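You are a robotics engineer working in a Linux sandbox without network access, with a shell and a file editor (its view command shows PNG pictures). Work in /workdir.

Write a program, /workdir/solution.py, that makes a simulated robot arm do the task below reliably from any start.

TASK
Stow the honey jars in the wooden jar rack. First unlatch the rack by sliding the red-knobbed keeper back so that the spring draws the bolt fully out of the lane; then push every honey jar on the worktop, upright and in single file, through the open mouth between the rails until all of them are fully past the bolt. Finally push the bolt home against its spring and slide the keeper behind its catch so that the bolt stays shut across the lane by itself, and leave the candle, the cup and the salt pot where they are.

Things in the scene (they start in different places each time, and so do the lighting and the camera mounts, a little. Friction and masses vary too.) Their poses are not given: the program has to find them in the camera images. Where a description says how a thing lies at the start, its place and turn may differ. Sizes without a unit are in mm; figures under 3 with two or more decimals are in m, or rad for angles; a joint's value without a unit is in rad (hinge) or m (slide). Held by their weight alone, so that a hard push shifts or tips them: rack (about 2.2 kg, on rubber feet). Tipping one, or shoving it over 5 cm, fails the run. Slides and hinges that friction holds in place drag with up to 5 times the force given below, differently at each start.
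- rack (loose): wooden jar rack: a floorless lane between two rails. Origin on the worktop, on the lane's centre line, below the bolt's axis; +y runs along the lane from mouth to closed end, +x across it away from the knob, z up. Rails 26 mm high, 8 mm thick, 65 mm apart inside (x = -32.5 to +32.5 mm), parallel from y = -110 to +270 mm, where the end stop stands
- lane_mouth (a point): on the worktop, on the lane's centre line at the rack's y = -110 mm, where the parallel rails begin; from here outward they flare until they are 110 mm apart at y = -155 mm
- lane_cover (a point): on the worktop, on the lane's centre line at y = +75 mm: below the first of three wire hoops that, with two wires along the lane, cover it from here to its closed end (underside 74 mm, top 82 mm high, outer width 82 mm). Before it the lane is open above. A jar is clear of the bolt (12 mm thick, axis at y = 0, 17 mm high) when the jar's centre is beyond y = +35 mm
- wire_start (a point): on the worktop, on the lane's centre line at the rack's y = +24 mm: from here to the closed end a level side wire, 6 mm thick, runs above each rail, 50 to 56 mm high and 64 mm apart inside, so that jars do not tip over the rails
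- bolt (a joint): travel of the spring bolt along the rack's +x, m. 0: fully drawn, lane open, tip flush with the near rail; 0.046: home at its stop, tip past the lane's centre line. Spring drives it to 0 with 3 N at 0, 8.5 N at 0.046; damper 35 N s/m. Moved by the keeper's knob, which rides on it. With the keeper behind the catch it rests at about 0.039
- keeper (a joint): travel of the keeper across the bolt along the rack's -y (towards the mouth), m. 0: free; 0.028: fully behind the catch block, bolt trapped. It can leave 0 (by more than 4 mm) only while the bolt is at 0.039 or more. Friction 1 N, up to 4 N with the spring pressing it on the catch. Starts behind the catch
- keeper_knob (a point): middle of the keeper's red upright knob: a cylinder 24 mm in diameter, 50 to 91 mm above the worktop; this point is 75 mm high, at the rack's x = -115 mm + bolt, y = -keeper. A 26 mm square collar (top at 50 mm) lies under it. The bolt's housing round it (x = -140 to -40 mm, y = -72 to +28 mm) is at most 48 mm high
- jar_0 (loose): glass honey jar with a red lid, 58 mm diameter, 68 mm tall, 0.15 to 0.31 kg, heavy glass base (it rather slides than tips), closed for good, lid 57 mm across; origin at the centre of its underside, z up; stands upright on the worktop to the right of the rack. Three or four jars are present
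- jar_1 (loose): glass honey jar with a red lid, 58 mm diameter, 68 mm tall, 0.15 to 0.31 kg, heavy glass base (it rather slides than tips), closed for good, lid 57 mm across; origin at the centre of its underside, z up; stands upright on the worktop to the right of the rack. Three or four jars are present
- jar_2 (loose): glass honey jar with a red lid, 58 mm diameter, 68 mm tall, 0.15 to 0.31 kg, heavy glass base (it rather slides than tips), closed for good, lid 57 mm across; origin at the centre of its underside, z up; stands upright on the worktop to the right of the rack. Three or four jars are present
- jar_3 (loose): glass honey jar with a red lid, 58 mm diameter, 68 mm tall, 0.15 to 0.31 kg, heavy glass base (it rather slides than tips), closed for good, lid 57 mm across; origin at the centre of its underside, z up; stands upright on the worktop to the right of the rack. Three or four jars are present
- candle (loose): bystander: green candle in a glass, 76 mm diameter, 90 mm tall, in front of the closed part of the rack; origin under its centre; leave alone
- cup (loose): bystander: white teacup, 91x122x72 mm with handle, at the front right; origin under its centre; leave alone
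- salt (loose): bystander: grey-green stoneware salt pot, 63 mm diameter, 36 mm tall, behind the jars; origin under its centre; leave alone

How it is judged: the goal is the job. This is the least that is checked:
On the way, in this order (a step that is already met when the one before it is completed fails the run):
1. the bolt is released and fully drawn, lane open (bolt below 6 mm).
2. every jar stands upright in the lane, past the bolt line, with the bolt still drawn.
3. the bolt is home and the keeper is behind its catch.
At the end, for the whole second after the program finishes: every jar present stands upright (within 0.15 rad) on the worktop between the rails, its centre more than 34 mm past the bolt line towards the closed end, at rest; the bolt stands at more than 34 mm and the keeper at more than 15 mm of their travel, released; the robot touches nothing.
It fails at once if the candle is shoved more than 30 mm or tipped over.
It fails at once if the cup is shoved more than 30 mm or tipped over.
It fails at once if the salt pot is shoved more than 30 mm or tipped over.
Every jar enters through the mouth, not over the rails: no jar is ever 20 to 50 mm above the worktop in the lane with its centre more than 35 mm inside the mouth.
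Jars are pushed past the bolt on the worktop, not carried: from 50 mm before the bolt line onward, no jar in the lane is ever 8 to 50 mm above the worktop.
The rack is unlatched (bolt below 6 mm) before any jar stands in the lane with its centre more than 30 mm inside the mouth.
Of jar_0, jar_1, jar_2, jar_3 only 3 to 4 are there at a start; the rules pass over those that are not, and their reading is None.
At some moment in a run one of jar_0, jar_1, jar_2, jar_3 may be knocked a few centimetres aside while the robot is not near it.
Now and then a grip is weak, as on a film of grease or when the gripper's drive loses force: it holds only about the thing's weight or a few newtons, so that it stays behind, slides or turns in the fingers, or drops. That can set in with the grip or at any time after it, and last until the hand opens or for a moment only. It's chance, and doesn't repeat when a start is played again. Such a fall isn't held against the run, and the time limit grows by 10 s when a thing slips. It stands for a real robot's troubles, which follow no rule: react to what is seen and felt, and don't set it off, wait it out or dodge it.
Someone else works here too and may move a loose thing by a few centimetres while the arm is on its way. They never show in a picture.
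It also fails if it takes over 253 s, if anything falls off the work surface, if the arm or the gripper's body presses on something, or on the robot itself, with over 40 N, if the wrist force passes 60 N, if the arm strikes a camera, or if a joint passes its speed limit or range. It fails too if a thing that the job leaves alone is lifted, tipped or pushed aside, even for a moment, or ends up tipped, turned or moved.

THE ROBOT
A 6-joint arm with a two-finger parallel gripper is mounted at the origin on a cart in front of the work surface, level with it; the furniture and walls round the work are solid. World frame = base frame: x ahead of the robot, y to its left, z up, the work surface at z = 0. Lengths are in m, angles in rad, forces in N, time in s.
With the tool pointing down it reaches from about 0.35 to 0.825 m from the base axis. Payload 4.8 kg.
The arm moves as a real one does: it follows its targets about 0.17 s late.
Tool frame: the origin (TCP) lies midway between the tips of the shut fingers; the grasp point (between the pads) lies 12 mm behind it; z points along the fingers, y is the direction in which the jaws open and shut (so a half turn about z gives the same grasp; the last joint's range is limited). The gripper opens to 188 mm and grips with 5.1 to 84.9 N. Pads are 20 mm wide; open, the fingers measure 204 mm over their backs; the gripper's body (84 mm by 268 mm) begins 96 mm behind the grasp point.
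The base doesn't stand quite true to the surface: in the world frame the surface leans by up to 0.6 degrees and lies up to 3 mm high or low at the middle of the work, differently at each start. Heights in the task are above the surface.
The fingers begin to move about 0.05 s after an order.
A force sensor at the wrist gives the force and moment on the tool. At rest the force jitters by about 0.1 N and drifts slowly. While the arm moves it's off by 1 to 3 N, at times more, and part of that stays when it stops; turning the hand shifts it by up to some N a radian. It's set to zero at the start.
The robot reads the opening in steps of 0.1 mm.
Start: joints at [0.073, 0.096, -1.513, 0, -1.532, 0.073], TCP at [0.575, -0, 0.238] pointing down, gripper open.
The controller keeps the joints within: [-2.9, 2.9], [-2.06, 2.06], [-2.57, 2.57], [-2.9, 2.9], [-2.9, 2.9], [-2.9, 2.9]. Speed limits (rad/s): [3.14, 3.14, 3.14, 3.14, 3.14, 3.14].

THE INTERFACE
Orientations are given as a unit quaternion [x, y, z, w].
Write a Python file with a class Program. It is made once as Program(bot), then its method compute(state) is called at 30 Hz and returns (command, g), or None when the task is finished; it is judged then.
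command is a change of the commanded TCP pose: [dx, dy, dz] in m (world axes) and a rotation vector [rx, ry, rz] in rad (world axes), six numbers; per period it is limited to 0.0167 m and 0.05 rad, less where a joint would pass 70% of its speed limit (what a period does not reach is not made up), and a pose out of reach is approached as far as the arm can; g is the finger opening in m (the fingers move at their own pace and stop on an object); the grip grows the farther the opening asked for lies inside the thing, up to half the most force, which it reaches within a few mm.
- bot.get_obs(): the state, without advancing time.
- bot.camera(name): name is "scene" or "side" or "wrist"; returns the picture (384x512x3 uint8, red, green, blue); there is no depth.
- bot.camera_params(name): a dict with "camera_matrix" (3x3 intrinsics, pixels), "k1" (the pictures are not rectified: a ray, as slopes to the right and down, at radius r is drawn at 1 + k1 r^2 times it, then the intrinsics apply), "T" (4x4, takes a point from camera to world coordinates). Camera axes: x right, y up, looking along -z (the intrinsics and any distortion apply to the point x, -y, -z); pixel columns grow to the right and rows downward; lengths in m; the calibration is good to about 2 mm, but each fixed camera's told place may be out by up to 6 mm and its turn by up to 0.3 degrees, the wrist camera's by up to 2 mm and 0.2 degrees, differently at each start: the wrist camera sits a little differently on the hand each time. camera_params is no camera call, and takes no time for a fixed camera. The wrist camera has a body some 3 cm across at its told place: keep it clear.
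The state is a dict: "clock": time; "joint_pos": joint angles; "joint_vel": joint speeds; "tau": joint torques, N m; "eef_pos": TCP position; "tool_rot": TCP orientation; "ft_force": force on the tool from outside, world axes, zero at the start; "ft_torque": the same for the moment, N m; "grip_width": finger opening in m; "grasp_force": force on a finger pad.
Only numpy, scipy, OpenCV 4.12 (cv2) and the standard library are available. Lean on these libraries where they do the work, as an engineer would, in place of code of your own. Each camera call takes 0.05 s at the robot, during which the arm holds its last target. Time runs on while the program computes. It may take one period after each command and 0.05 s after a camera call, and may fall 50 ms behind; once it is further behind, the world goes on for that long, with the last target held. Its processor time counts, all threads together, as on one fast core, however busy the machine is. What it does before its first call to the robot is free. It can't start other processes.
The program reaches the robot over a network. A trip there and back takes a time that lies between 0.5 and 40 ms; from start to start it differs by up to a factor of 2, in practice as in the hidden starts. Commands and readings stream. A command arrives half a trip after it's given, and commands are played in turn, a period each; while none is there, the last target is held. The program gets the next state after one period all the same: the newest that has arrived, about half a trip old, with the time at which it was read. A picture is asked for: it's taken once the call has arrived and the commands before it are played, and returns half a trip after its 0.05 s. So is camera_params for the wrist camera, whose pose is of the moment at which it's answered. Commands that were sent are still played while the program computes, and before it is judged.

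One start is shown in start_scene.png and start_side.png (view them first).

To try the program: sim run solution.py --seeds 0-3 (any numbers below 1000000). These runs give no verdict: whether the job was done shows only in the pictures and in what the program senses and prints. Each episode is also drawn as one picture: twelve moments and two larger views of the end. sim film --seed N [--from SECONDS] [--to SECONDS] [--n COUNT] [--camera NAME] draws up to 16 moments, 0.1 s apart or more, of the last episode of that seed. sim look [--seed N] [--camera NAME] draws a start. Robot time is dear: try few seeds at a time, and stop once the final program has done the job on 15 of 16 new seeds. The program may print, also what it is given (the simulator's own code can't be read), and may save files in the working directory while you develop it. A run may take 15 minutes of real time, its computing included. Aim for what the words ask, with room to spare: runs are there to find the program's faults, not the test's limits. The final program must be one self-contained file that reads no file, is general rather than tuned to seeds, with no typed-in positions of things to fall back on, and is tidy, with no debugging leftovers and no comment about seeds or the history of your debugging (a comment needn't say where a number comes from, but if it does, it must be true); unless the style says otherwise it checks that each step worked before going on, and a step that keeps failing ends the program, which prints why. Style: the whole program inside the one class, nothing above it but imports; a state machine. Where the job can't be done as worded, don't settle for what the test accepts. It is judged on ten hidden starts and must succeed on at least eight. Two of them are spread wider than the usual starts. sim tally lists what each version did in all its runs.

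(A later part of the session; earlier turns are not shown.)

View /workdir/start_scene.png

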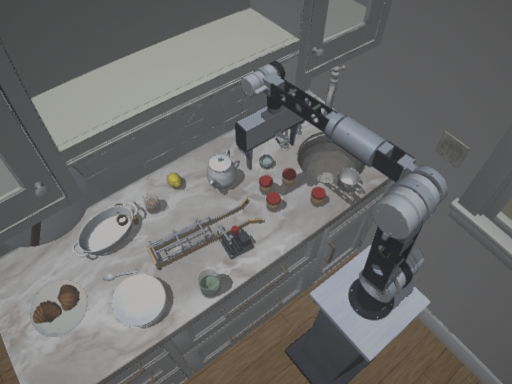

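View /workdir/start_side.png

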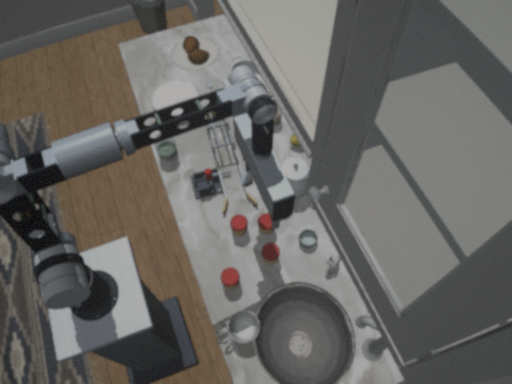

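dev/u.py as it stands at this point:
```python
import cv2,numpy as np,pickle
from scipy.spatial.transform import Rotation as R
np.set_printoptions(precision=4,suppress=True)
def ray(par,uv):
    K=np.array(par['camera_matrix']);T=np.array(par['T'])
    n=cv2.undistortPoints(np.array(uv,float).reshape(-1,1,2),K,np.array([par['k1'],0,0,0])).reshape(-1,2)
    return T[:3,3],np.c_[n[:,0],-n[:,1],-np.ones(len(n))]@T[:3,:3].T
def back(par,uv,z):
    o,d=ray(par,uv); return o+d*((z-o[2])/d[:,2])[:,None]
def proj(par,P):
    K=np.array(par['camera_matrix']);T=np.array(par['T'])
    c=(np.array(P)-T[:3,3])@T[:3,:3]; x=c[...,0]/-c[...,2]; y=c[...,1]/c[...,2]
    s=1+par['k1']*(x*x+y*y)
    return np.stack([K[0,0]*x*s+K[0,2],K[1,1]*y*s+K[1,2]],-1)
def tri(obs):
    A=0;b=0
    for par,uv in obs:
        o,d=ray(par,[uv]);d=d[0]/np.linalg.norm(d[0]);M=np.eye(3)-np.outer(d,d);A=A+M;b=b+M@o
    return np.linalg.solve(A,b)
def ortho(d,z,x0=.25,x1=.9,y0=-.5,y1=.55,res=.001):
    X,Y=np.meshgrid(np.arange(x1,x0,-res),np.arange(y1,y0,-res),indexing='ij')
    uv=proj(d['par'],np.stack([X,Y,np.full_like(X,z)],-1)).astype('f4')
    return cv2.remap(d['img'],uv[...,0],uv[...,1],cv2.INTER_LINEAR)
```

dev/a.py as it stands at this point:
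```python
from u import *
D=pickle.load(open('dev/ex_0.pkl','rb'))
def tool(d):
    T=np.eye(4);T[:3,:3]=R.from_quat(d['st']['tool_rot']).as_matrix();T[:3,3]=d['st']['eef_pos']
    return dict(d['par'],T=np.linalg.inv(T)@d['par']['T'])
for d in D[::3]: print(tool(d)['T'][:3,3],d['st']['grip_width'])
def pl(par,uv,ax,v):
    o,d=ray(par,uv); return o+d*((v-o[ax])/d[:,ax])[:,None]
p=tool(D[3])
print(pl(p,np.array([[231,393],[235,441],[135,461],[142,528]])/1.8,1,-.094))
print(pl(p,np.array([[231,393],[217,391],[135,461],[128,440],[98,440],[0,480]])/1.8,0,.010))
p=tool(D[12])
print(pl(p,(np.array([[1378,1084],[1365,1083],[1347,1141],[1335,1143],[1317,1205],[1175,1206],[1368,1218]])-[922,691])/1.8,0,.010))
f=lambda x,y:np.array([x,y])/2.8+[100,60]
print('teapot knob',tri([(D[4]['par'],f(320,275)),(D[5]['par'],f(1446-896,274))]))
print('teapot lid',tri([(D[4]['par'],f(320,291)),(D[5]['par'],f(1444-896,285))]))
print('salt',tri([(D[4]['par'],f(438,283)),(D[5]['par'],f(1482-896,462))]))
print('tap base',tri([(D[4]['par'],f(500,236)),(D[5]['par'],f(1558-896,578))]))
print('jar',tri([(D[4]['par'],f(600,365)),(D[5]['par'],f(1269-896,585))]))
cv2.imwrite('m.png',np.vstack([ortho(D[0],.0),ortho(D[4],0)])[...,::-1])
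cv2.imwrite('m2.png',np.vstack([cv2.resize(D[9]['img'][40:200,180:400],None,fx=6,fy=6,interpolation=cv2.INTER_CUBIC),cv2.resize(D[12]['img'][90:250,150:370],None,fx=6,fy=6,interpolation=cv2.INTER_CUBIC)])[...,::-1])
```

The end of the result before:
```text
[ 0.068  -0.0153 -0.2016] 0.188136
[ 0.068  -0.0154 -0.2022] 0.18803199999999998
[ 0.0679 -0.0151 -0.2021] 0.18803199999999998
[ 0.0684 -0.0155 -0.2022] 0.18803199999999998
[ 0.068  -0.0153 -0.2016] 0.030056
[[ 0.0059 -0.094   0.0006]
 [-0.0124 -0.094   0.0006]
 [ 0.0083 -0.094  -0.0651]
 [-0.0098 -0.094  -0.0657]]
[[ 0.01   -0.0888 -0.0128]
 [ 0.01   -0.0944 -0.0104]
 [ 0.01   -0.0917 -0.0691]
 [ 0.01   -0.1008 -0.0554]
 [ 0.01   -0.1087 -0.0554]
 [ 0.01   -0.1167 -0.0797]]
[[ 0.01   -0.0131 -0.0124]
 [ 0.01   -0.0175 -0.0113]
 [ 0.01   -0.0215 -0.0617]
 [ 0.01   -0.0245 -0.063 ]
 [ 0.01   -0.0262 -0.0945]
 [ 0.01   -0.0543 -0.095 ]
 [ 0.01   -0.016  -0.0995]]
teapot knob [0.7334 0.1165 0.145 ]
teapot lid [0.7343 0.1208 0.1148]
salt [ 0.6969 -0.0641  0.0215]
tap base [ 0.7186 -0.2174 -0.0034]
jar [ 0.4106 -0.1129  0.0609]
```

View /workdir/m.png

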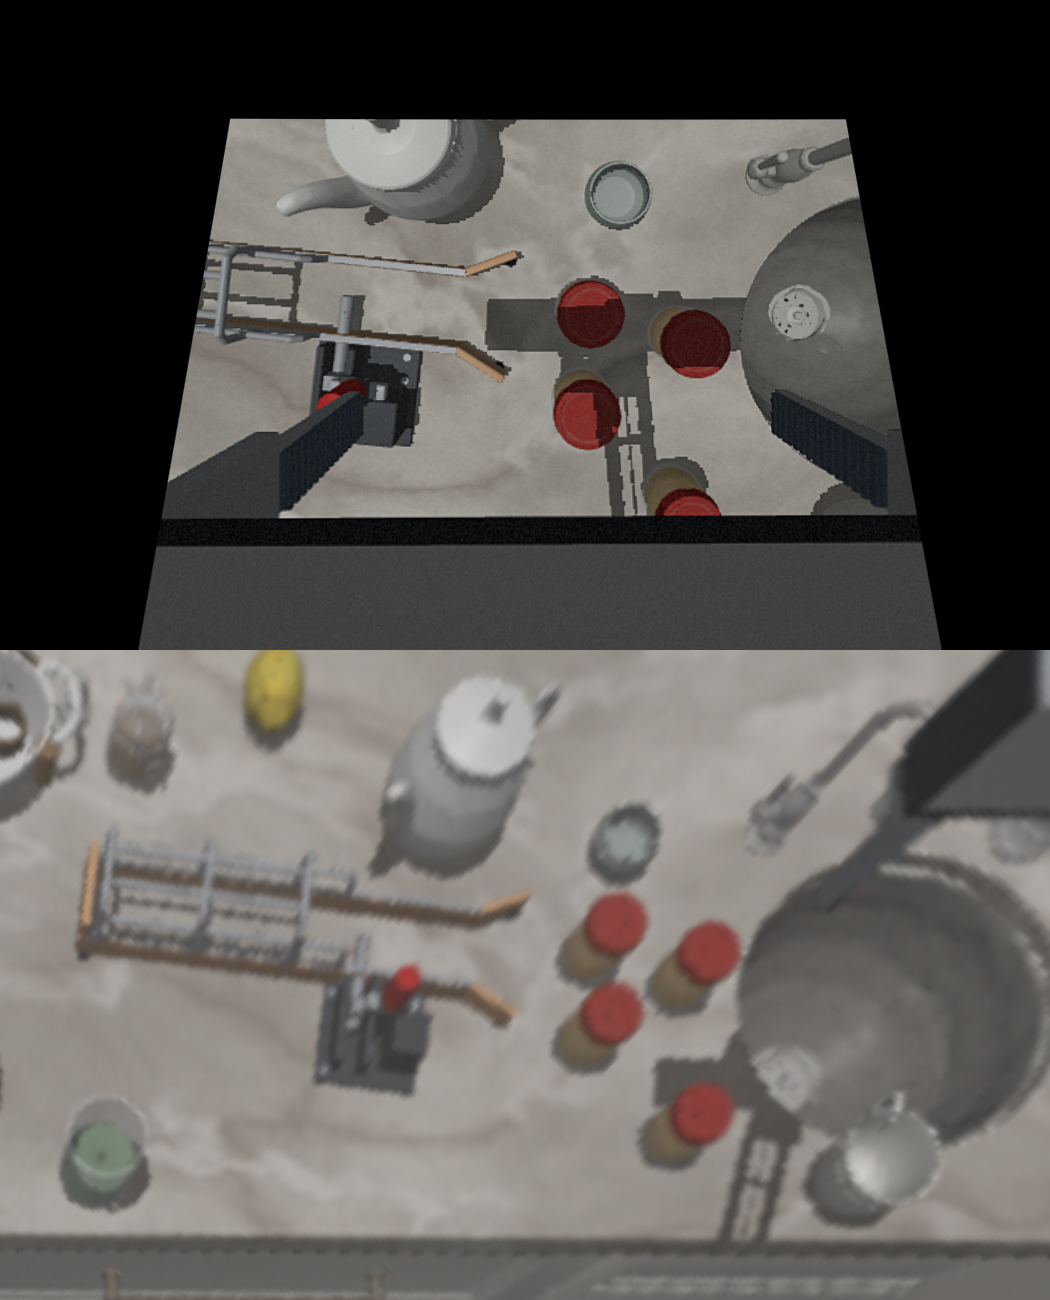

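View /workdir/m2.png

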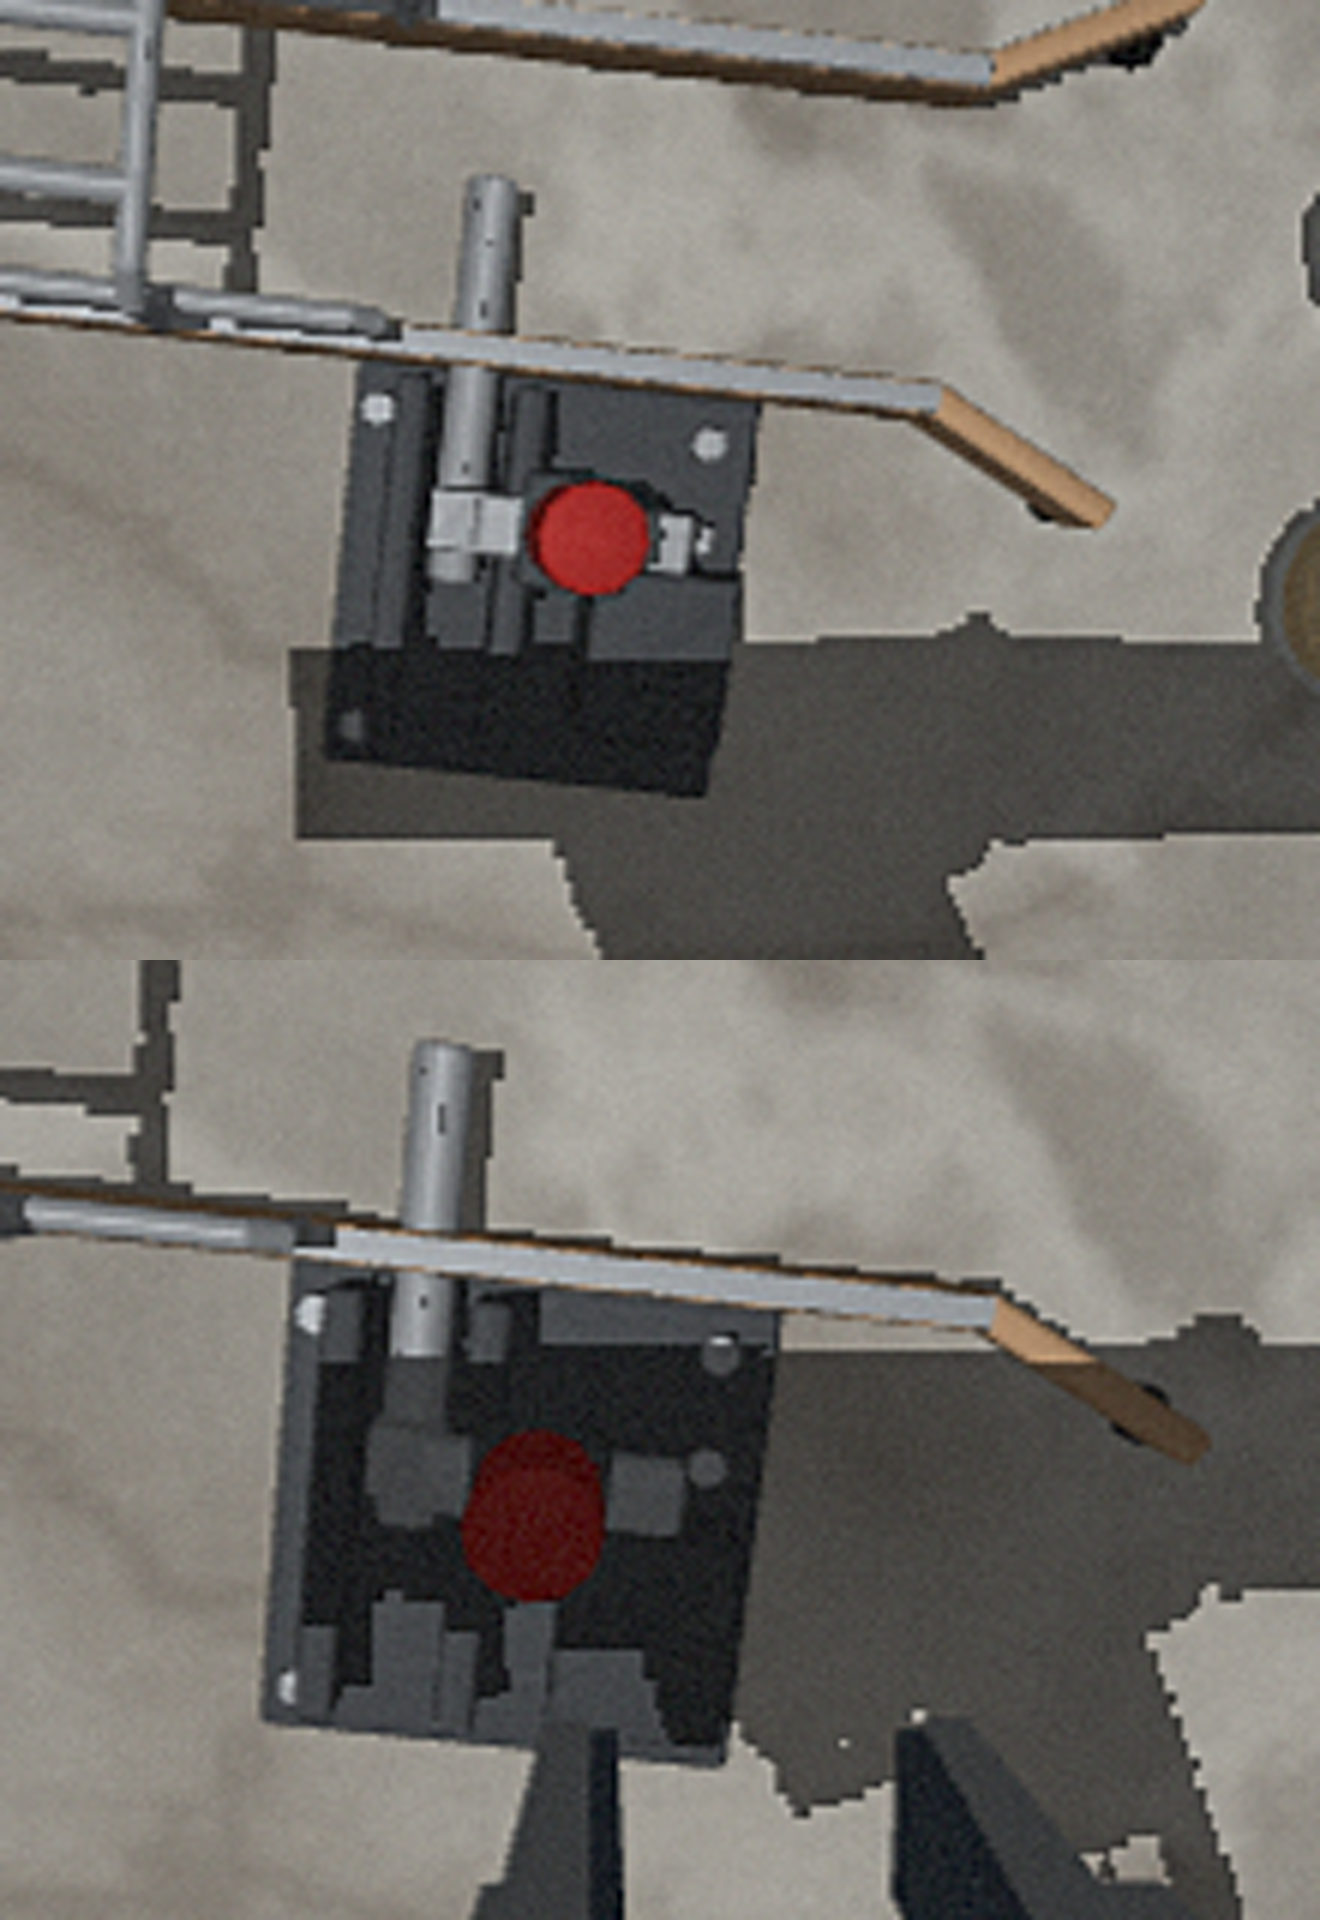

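```bash
cd /workdir; for s in 3 4 5 6 7 8; do sim look --seed $s --camera wrist; done; cat > dev/a.py <<'E'
from u import *
D=pickle.load(open('dev/ex_0.pkl','rb'))
print('cab knob',tri([(D[1]['par'],(318,50)),(D[2]['par'],(322,190))]))
print('spout',tri([(D[0]['par'],(52,76)),(D[12]['par'],((1290-922)/1.8,(703-691)/1.8)),(D[4]['par'],np.array([299,345])/2.8+[100,60])]))
out=[]
for d in (D[0],D[9],D[12]):
    f=cv2.GaussianBlur(d['img'].astype('f4'),(0,0),0.7)+4
    l=np.log(f); rb=l[...,0]-l[...,2]; gr=l[...,1]-l[...,0]
    m=np.median(rb[:200]); print(m,np.median(gr[:200]))
    out.append(np.hstack([np.clip(128+(rb-m)*500,0,255),np.clip(128+(gr-np.median(gr[:200]))*1000,0,255)])[:300])
cv2.imwrite('m2.png',cv2.resize(np.vstack(out),None,fx=1.6,fy=1.6))
a=[cv2.imread(f'pics/look_{i}.png')[:310] for i in range(5,11)]
cv2.imwrite('m.png',cv2.resize(np.vstack([np.hstack(a[i:i+2]) for i in (0,2,4)]),None,fx=1.5,fy=1.5))
E
python3 dev/a.py
```

View /workdir/m.png

View /workdir/m2.png

```text
picture: /workdir/pics/look_5.png
picture: /workdir/pics/look_6.png
picture: /workdir/pics/look_7.png
picture: /workdir/pics/look_8.png
picture: /workdir/pics/look_9.png
picture: /workdir/pics/look_10.png
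cab knob [ 0.5764 -0.2208  0.5593]
spout [0.6787 0.2003 0.1135]
0.06956196 -0.020833492
0.078033924 -0.025311947
0.0750711 -0.023826122
[ WARN:0@2.176] global loadsave.cpp:1063 imwrite_ Unsupported depth image for selected encoder is fallbacked to CV_8U.
```

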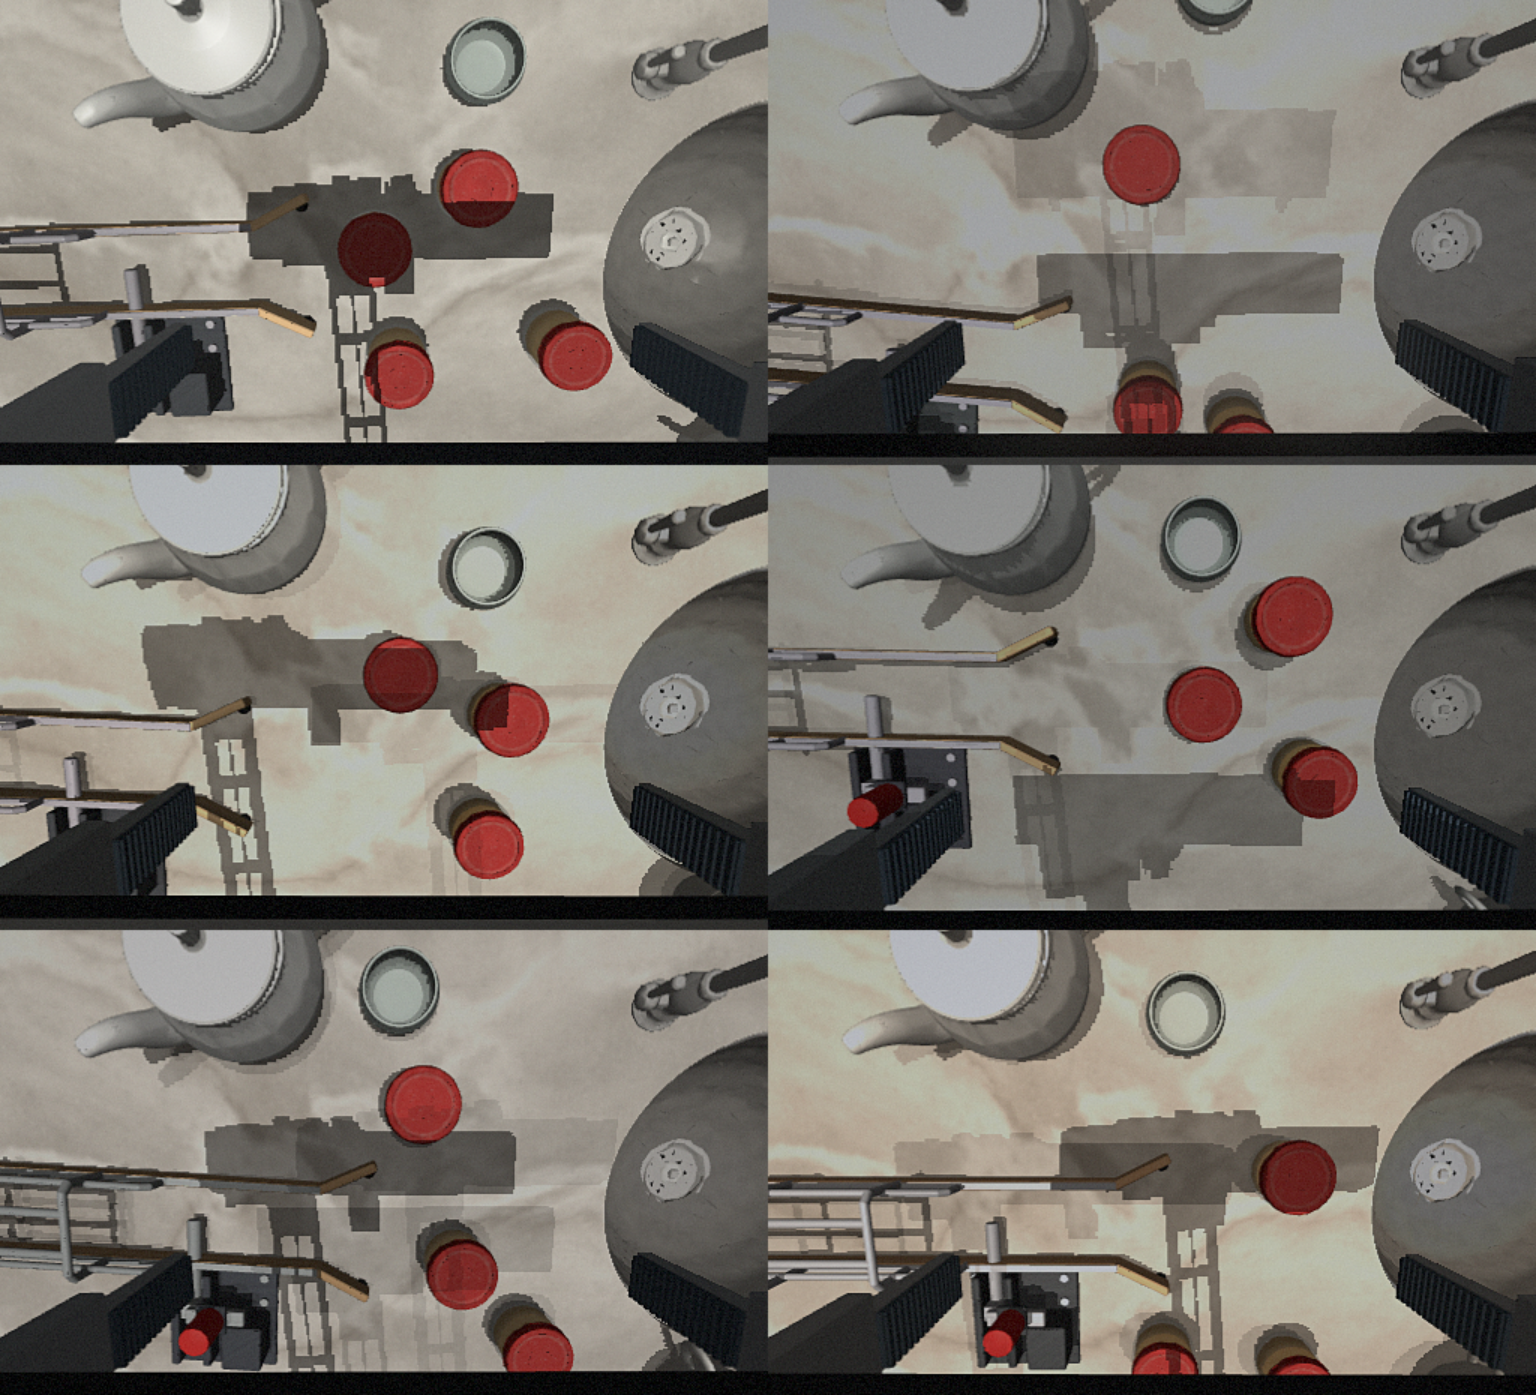

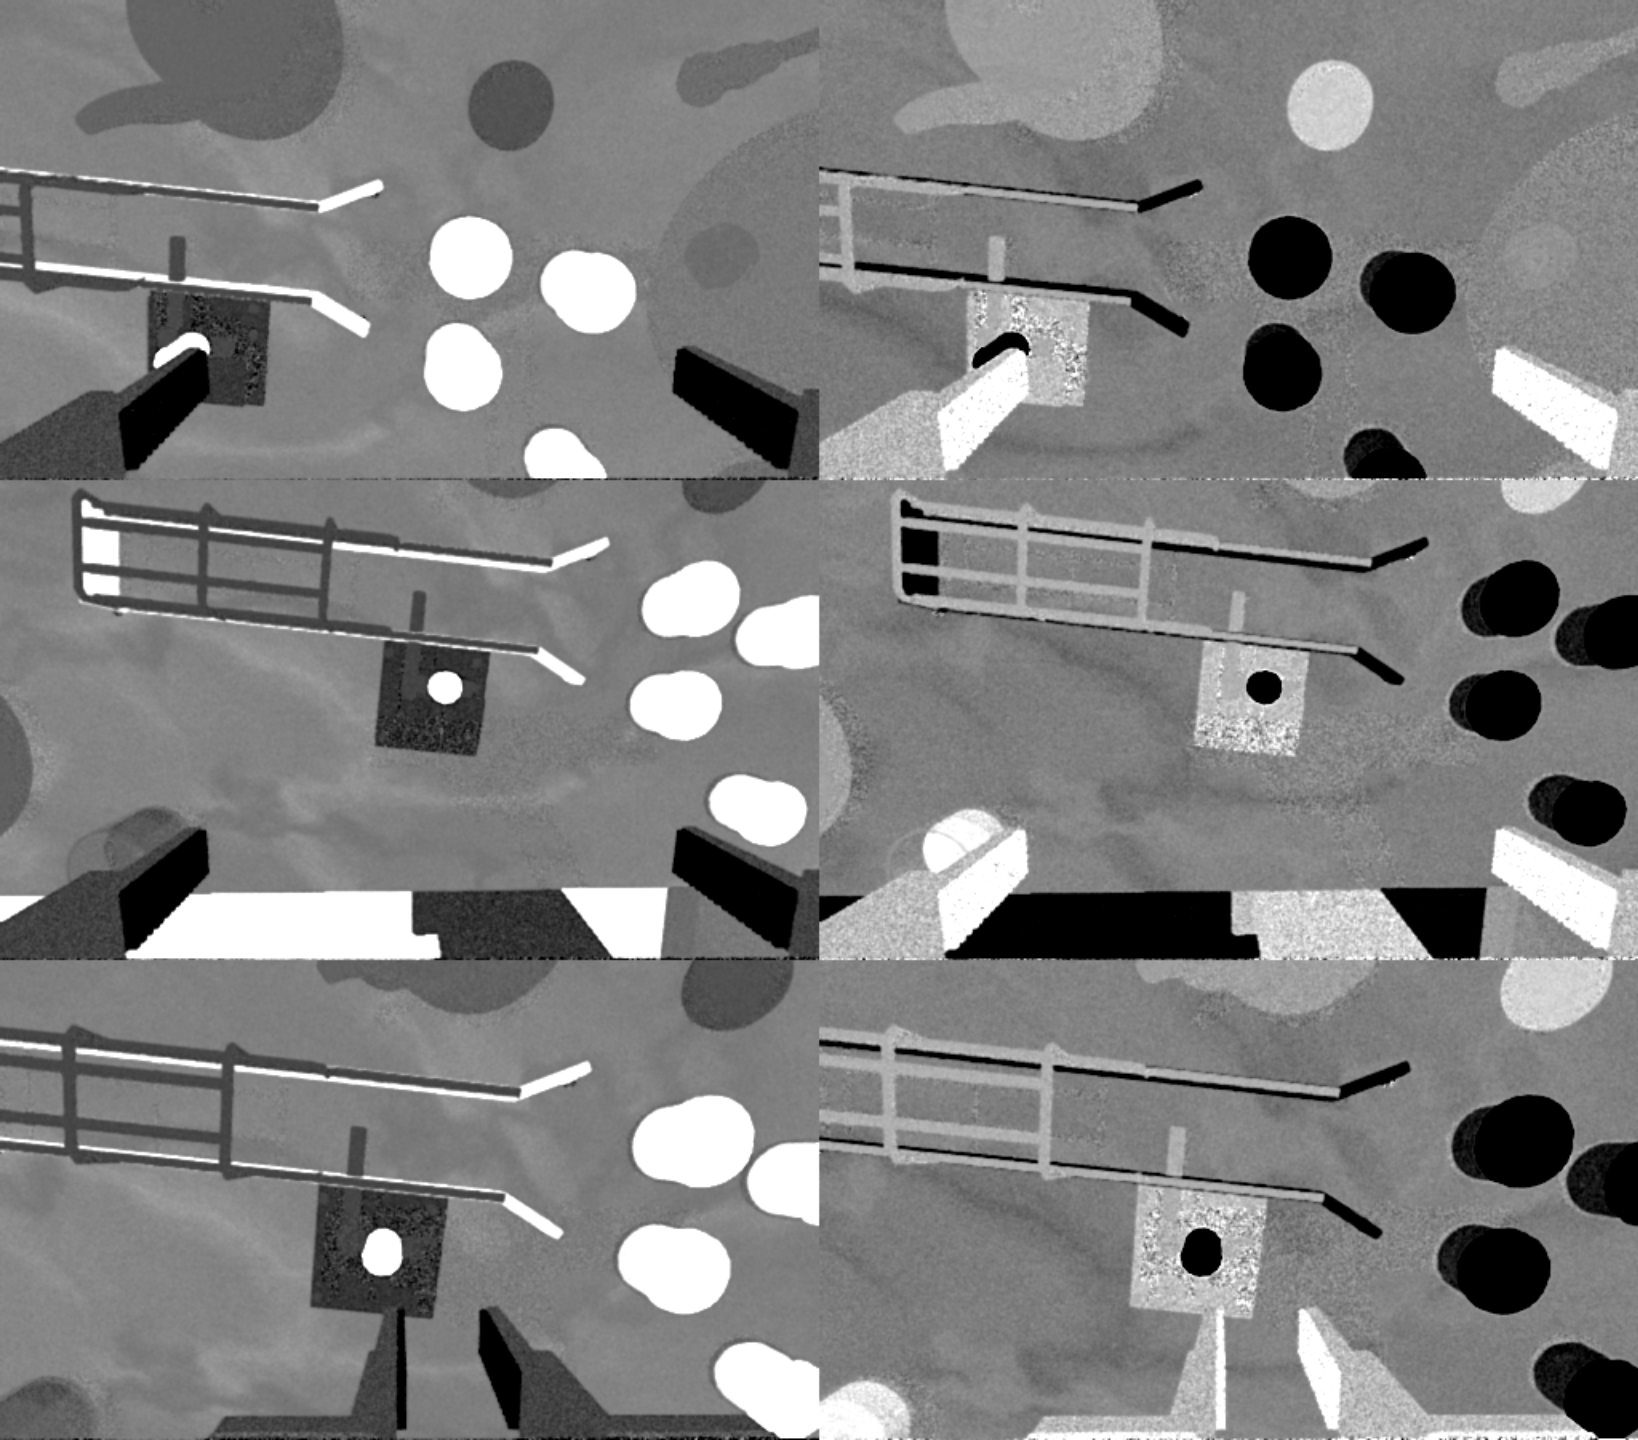

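```bash
cd /workdir; cat > dev/a.py <<'E'
from u import *
D=pickle.load(open('dev/ex_0.pkl','rb'))
def up(d): return cv2.resize(np.clip(d['img'][...,::-1]*1.4,0,255).astype('u1'),None,fx=3,fy=3,interpolation=cv2.INTER_CUBIC)
P=np.array([[0.5764,-0.2208,0.5593]])
print(proj(D[1]['par'],P),proj(D[2]['par'],P))
o=[]
for d in (D[10],D[11]):
    im=up(d); p=d['st']['eef_pos']
    for h in (0,.1,.2,.3,.4,.5):
        cv2.circle(im,tuple(((proj(d['par'],p+[0,0,h])+.33)*3).astype(int)),4,(0,255,0),-1)
    o.append(im)
cv2.imwrite('m.png',o[0]);cv2.imwrite('m2.png',o[1])
E
python3 dev/a.py
```

View /workdir/m.png

View /workdir/m2.png

```text
[[315.5729  47.9174]] [[318.4793 194.2198]]
```

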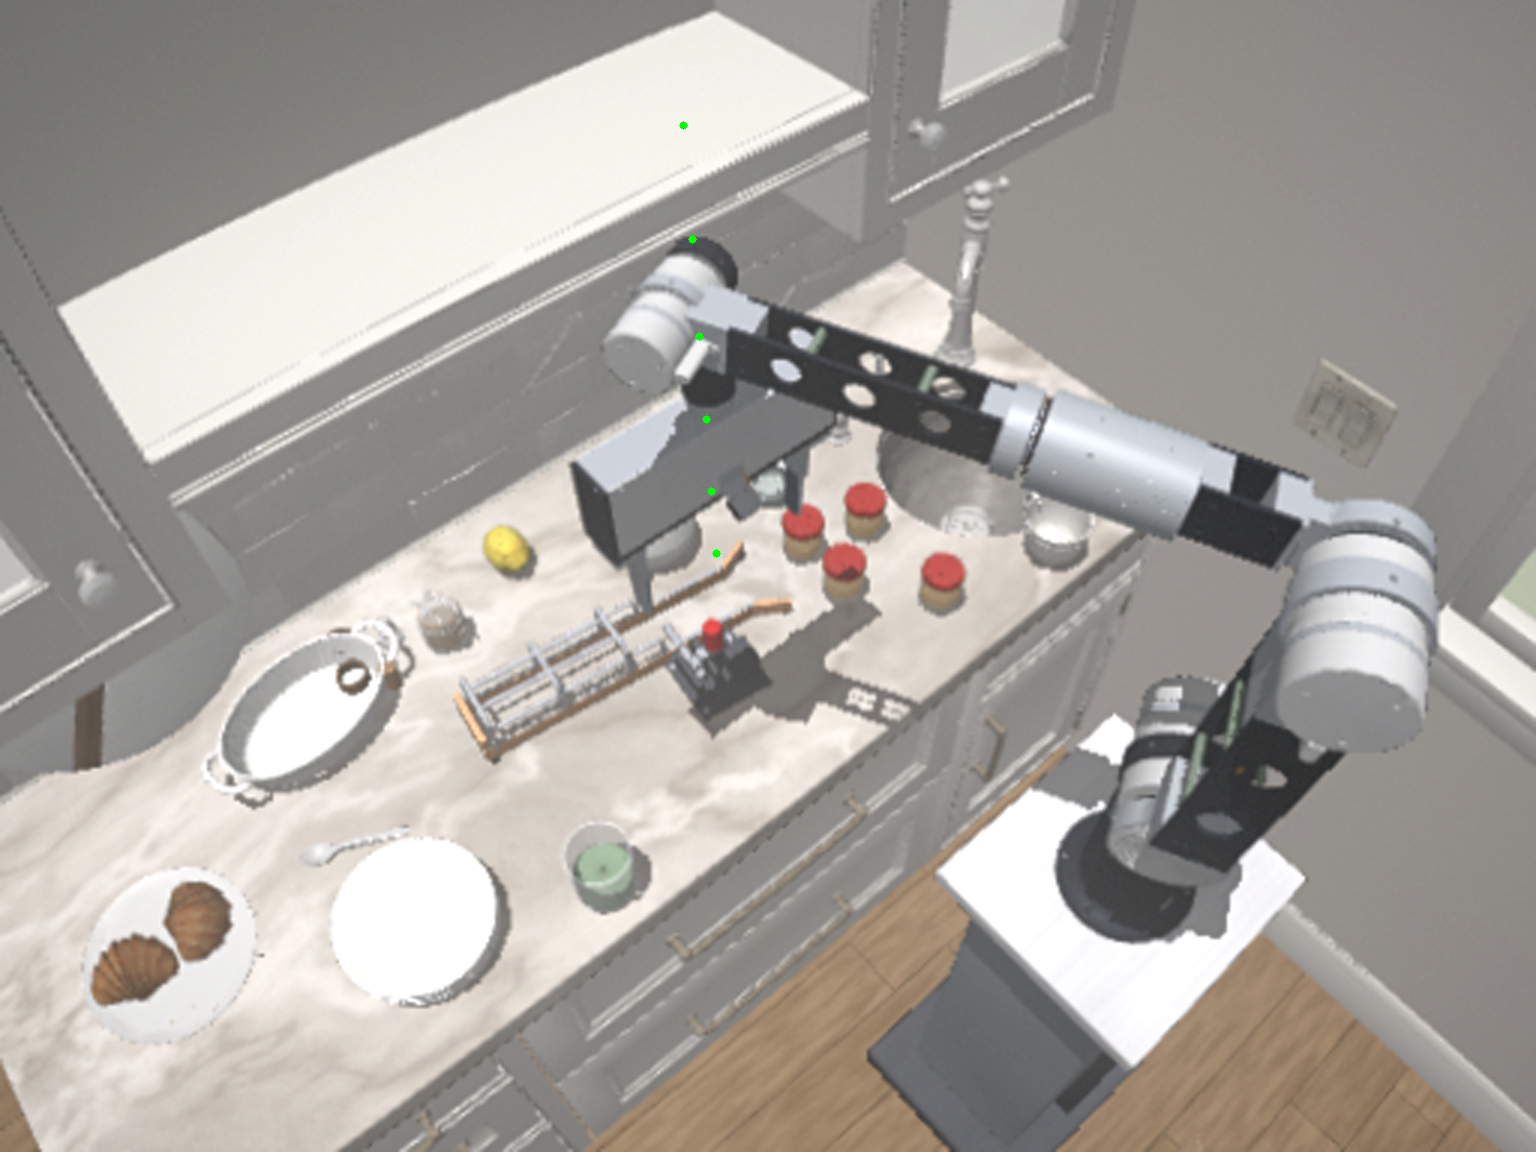

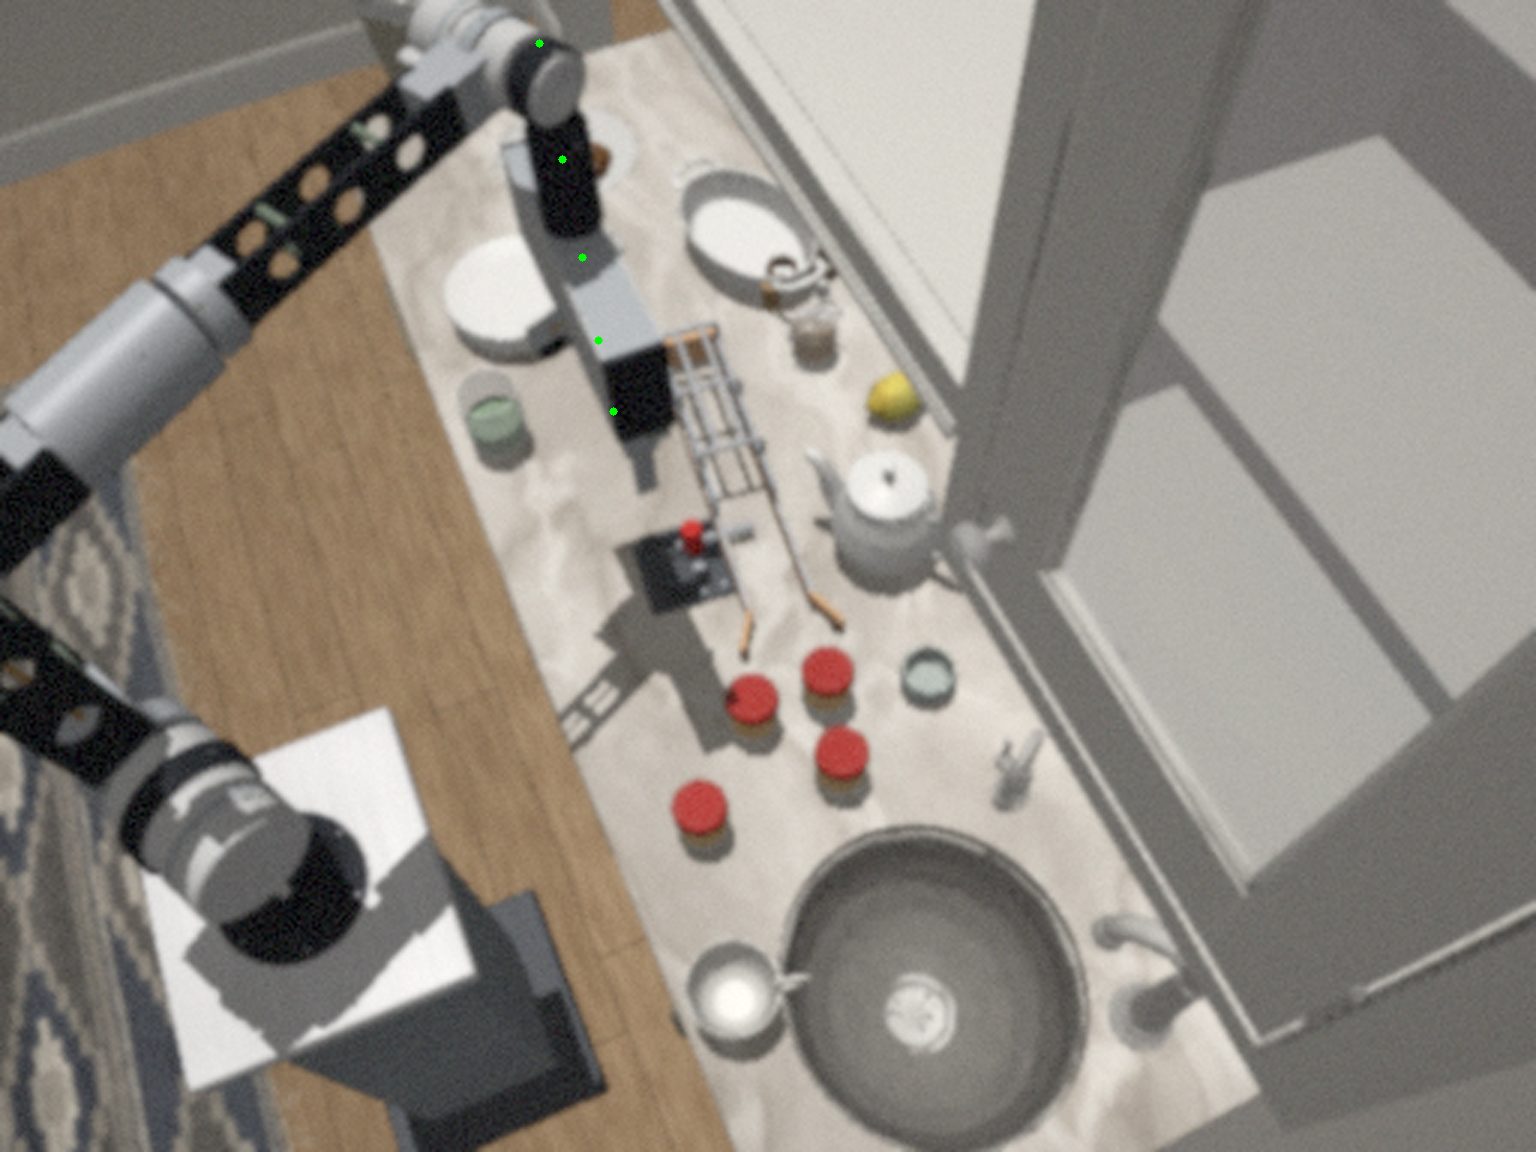

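```bash
cd /workdir; cat > dev/a.py <<'E'
from u import *
D=pickle.load(open('dev/ex_0.pkl','rb'))
a,b=D[10]['par'],D[11]['par']
def t(n,p,q):
    p=np.array(p)/3-.33;q=np.array(q)/3-.33
    P=tri([(a,p),(b,q)]);print(n,P,proj(a,P)-p,proj(b,P)-q)
t('knob',(932,133),(966,543))
t('door ll',(890,203),(968,565))
t('door lr',(1093,95),(1260,1042))
t('glass ll',(942,107),(1045,573))
t('shelf',(866,97),(962,385))
t('shelf low',(868,135),(950,432))
t('wristcap',(642,362),(425,5))
print(D[10]['st']['eef_pos'])
for z in (.45,.5,.55,.6): print(z,back(a,np.array([[866,97],[150,458],[172,607],[95,585]])/3,z))
E
python3 dev/a.py
```

```text
knob [ 0.5884 -0.2057  0.5751] [-0.3048 -0.2658] [-0.4348  0.5374]
door ll [ 0.6168 -0.1781  0.4845] [-0.6363 -0.5394] [-0.8455  1.0302]
door lr [ 0.6157 -0.5342  0.4847] [-0.9223 -0.6338] [-1.5915  1.8181]
glass ll [ 0.6172 -0.2478  0.5784] [-0.9565 -0.8693] [-1.4685  1.7879]
shelf [ 0.6177 -0.1337  0.6327] [-0.2812 -0.2858] [-0.3963  0.5317]
shelf low [ 0.6137 -0.1355  0.5898] [-0.284  -0.2714] [-0.3867  0.5042]
wristcap [0.4098 0.2984 0.689 ] [-2.0223 -1.8817] [-1.4925  2.3465]
[0.4708 0.1968 0.3062]
0.45 [[ 0.8281 -0.3517  0.45  ]
 [ 0.848   0.6122  0.45  ]
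 [ 0.6567  0.6673  0.45  ]
 [ 0.7317  0.7164  0.45  ]]
0.5 [[ 0.7695 -0.2917  0.5   ]
 [ 0.7882  0.6128  0.5   ]
 [ 0.6087  0.6646  0.5   ]
 [ 0.679   0.7107  0.5   ]]
0.55 [[ 0.7109 -0.2318  0.55  ]
 [ 0.7284  0.6135  0.55  ]
 [ 0.5606  0.6619  0.55  ]
 [ 0.6263  0.7049  0.55  ]]
0.6 [[ 0.6523 -0.1719  0.6   ]
 [ 0.6685  0.6141  0.6   ]
 [ 0.5125  0.6591  0.6   ]
 [ 0.5736  0.6992  0.6   ]]
```

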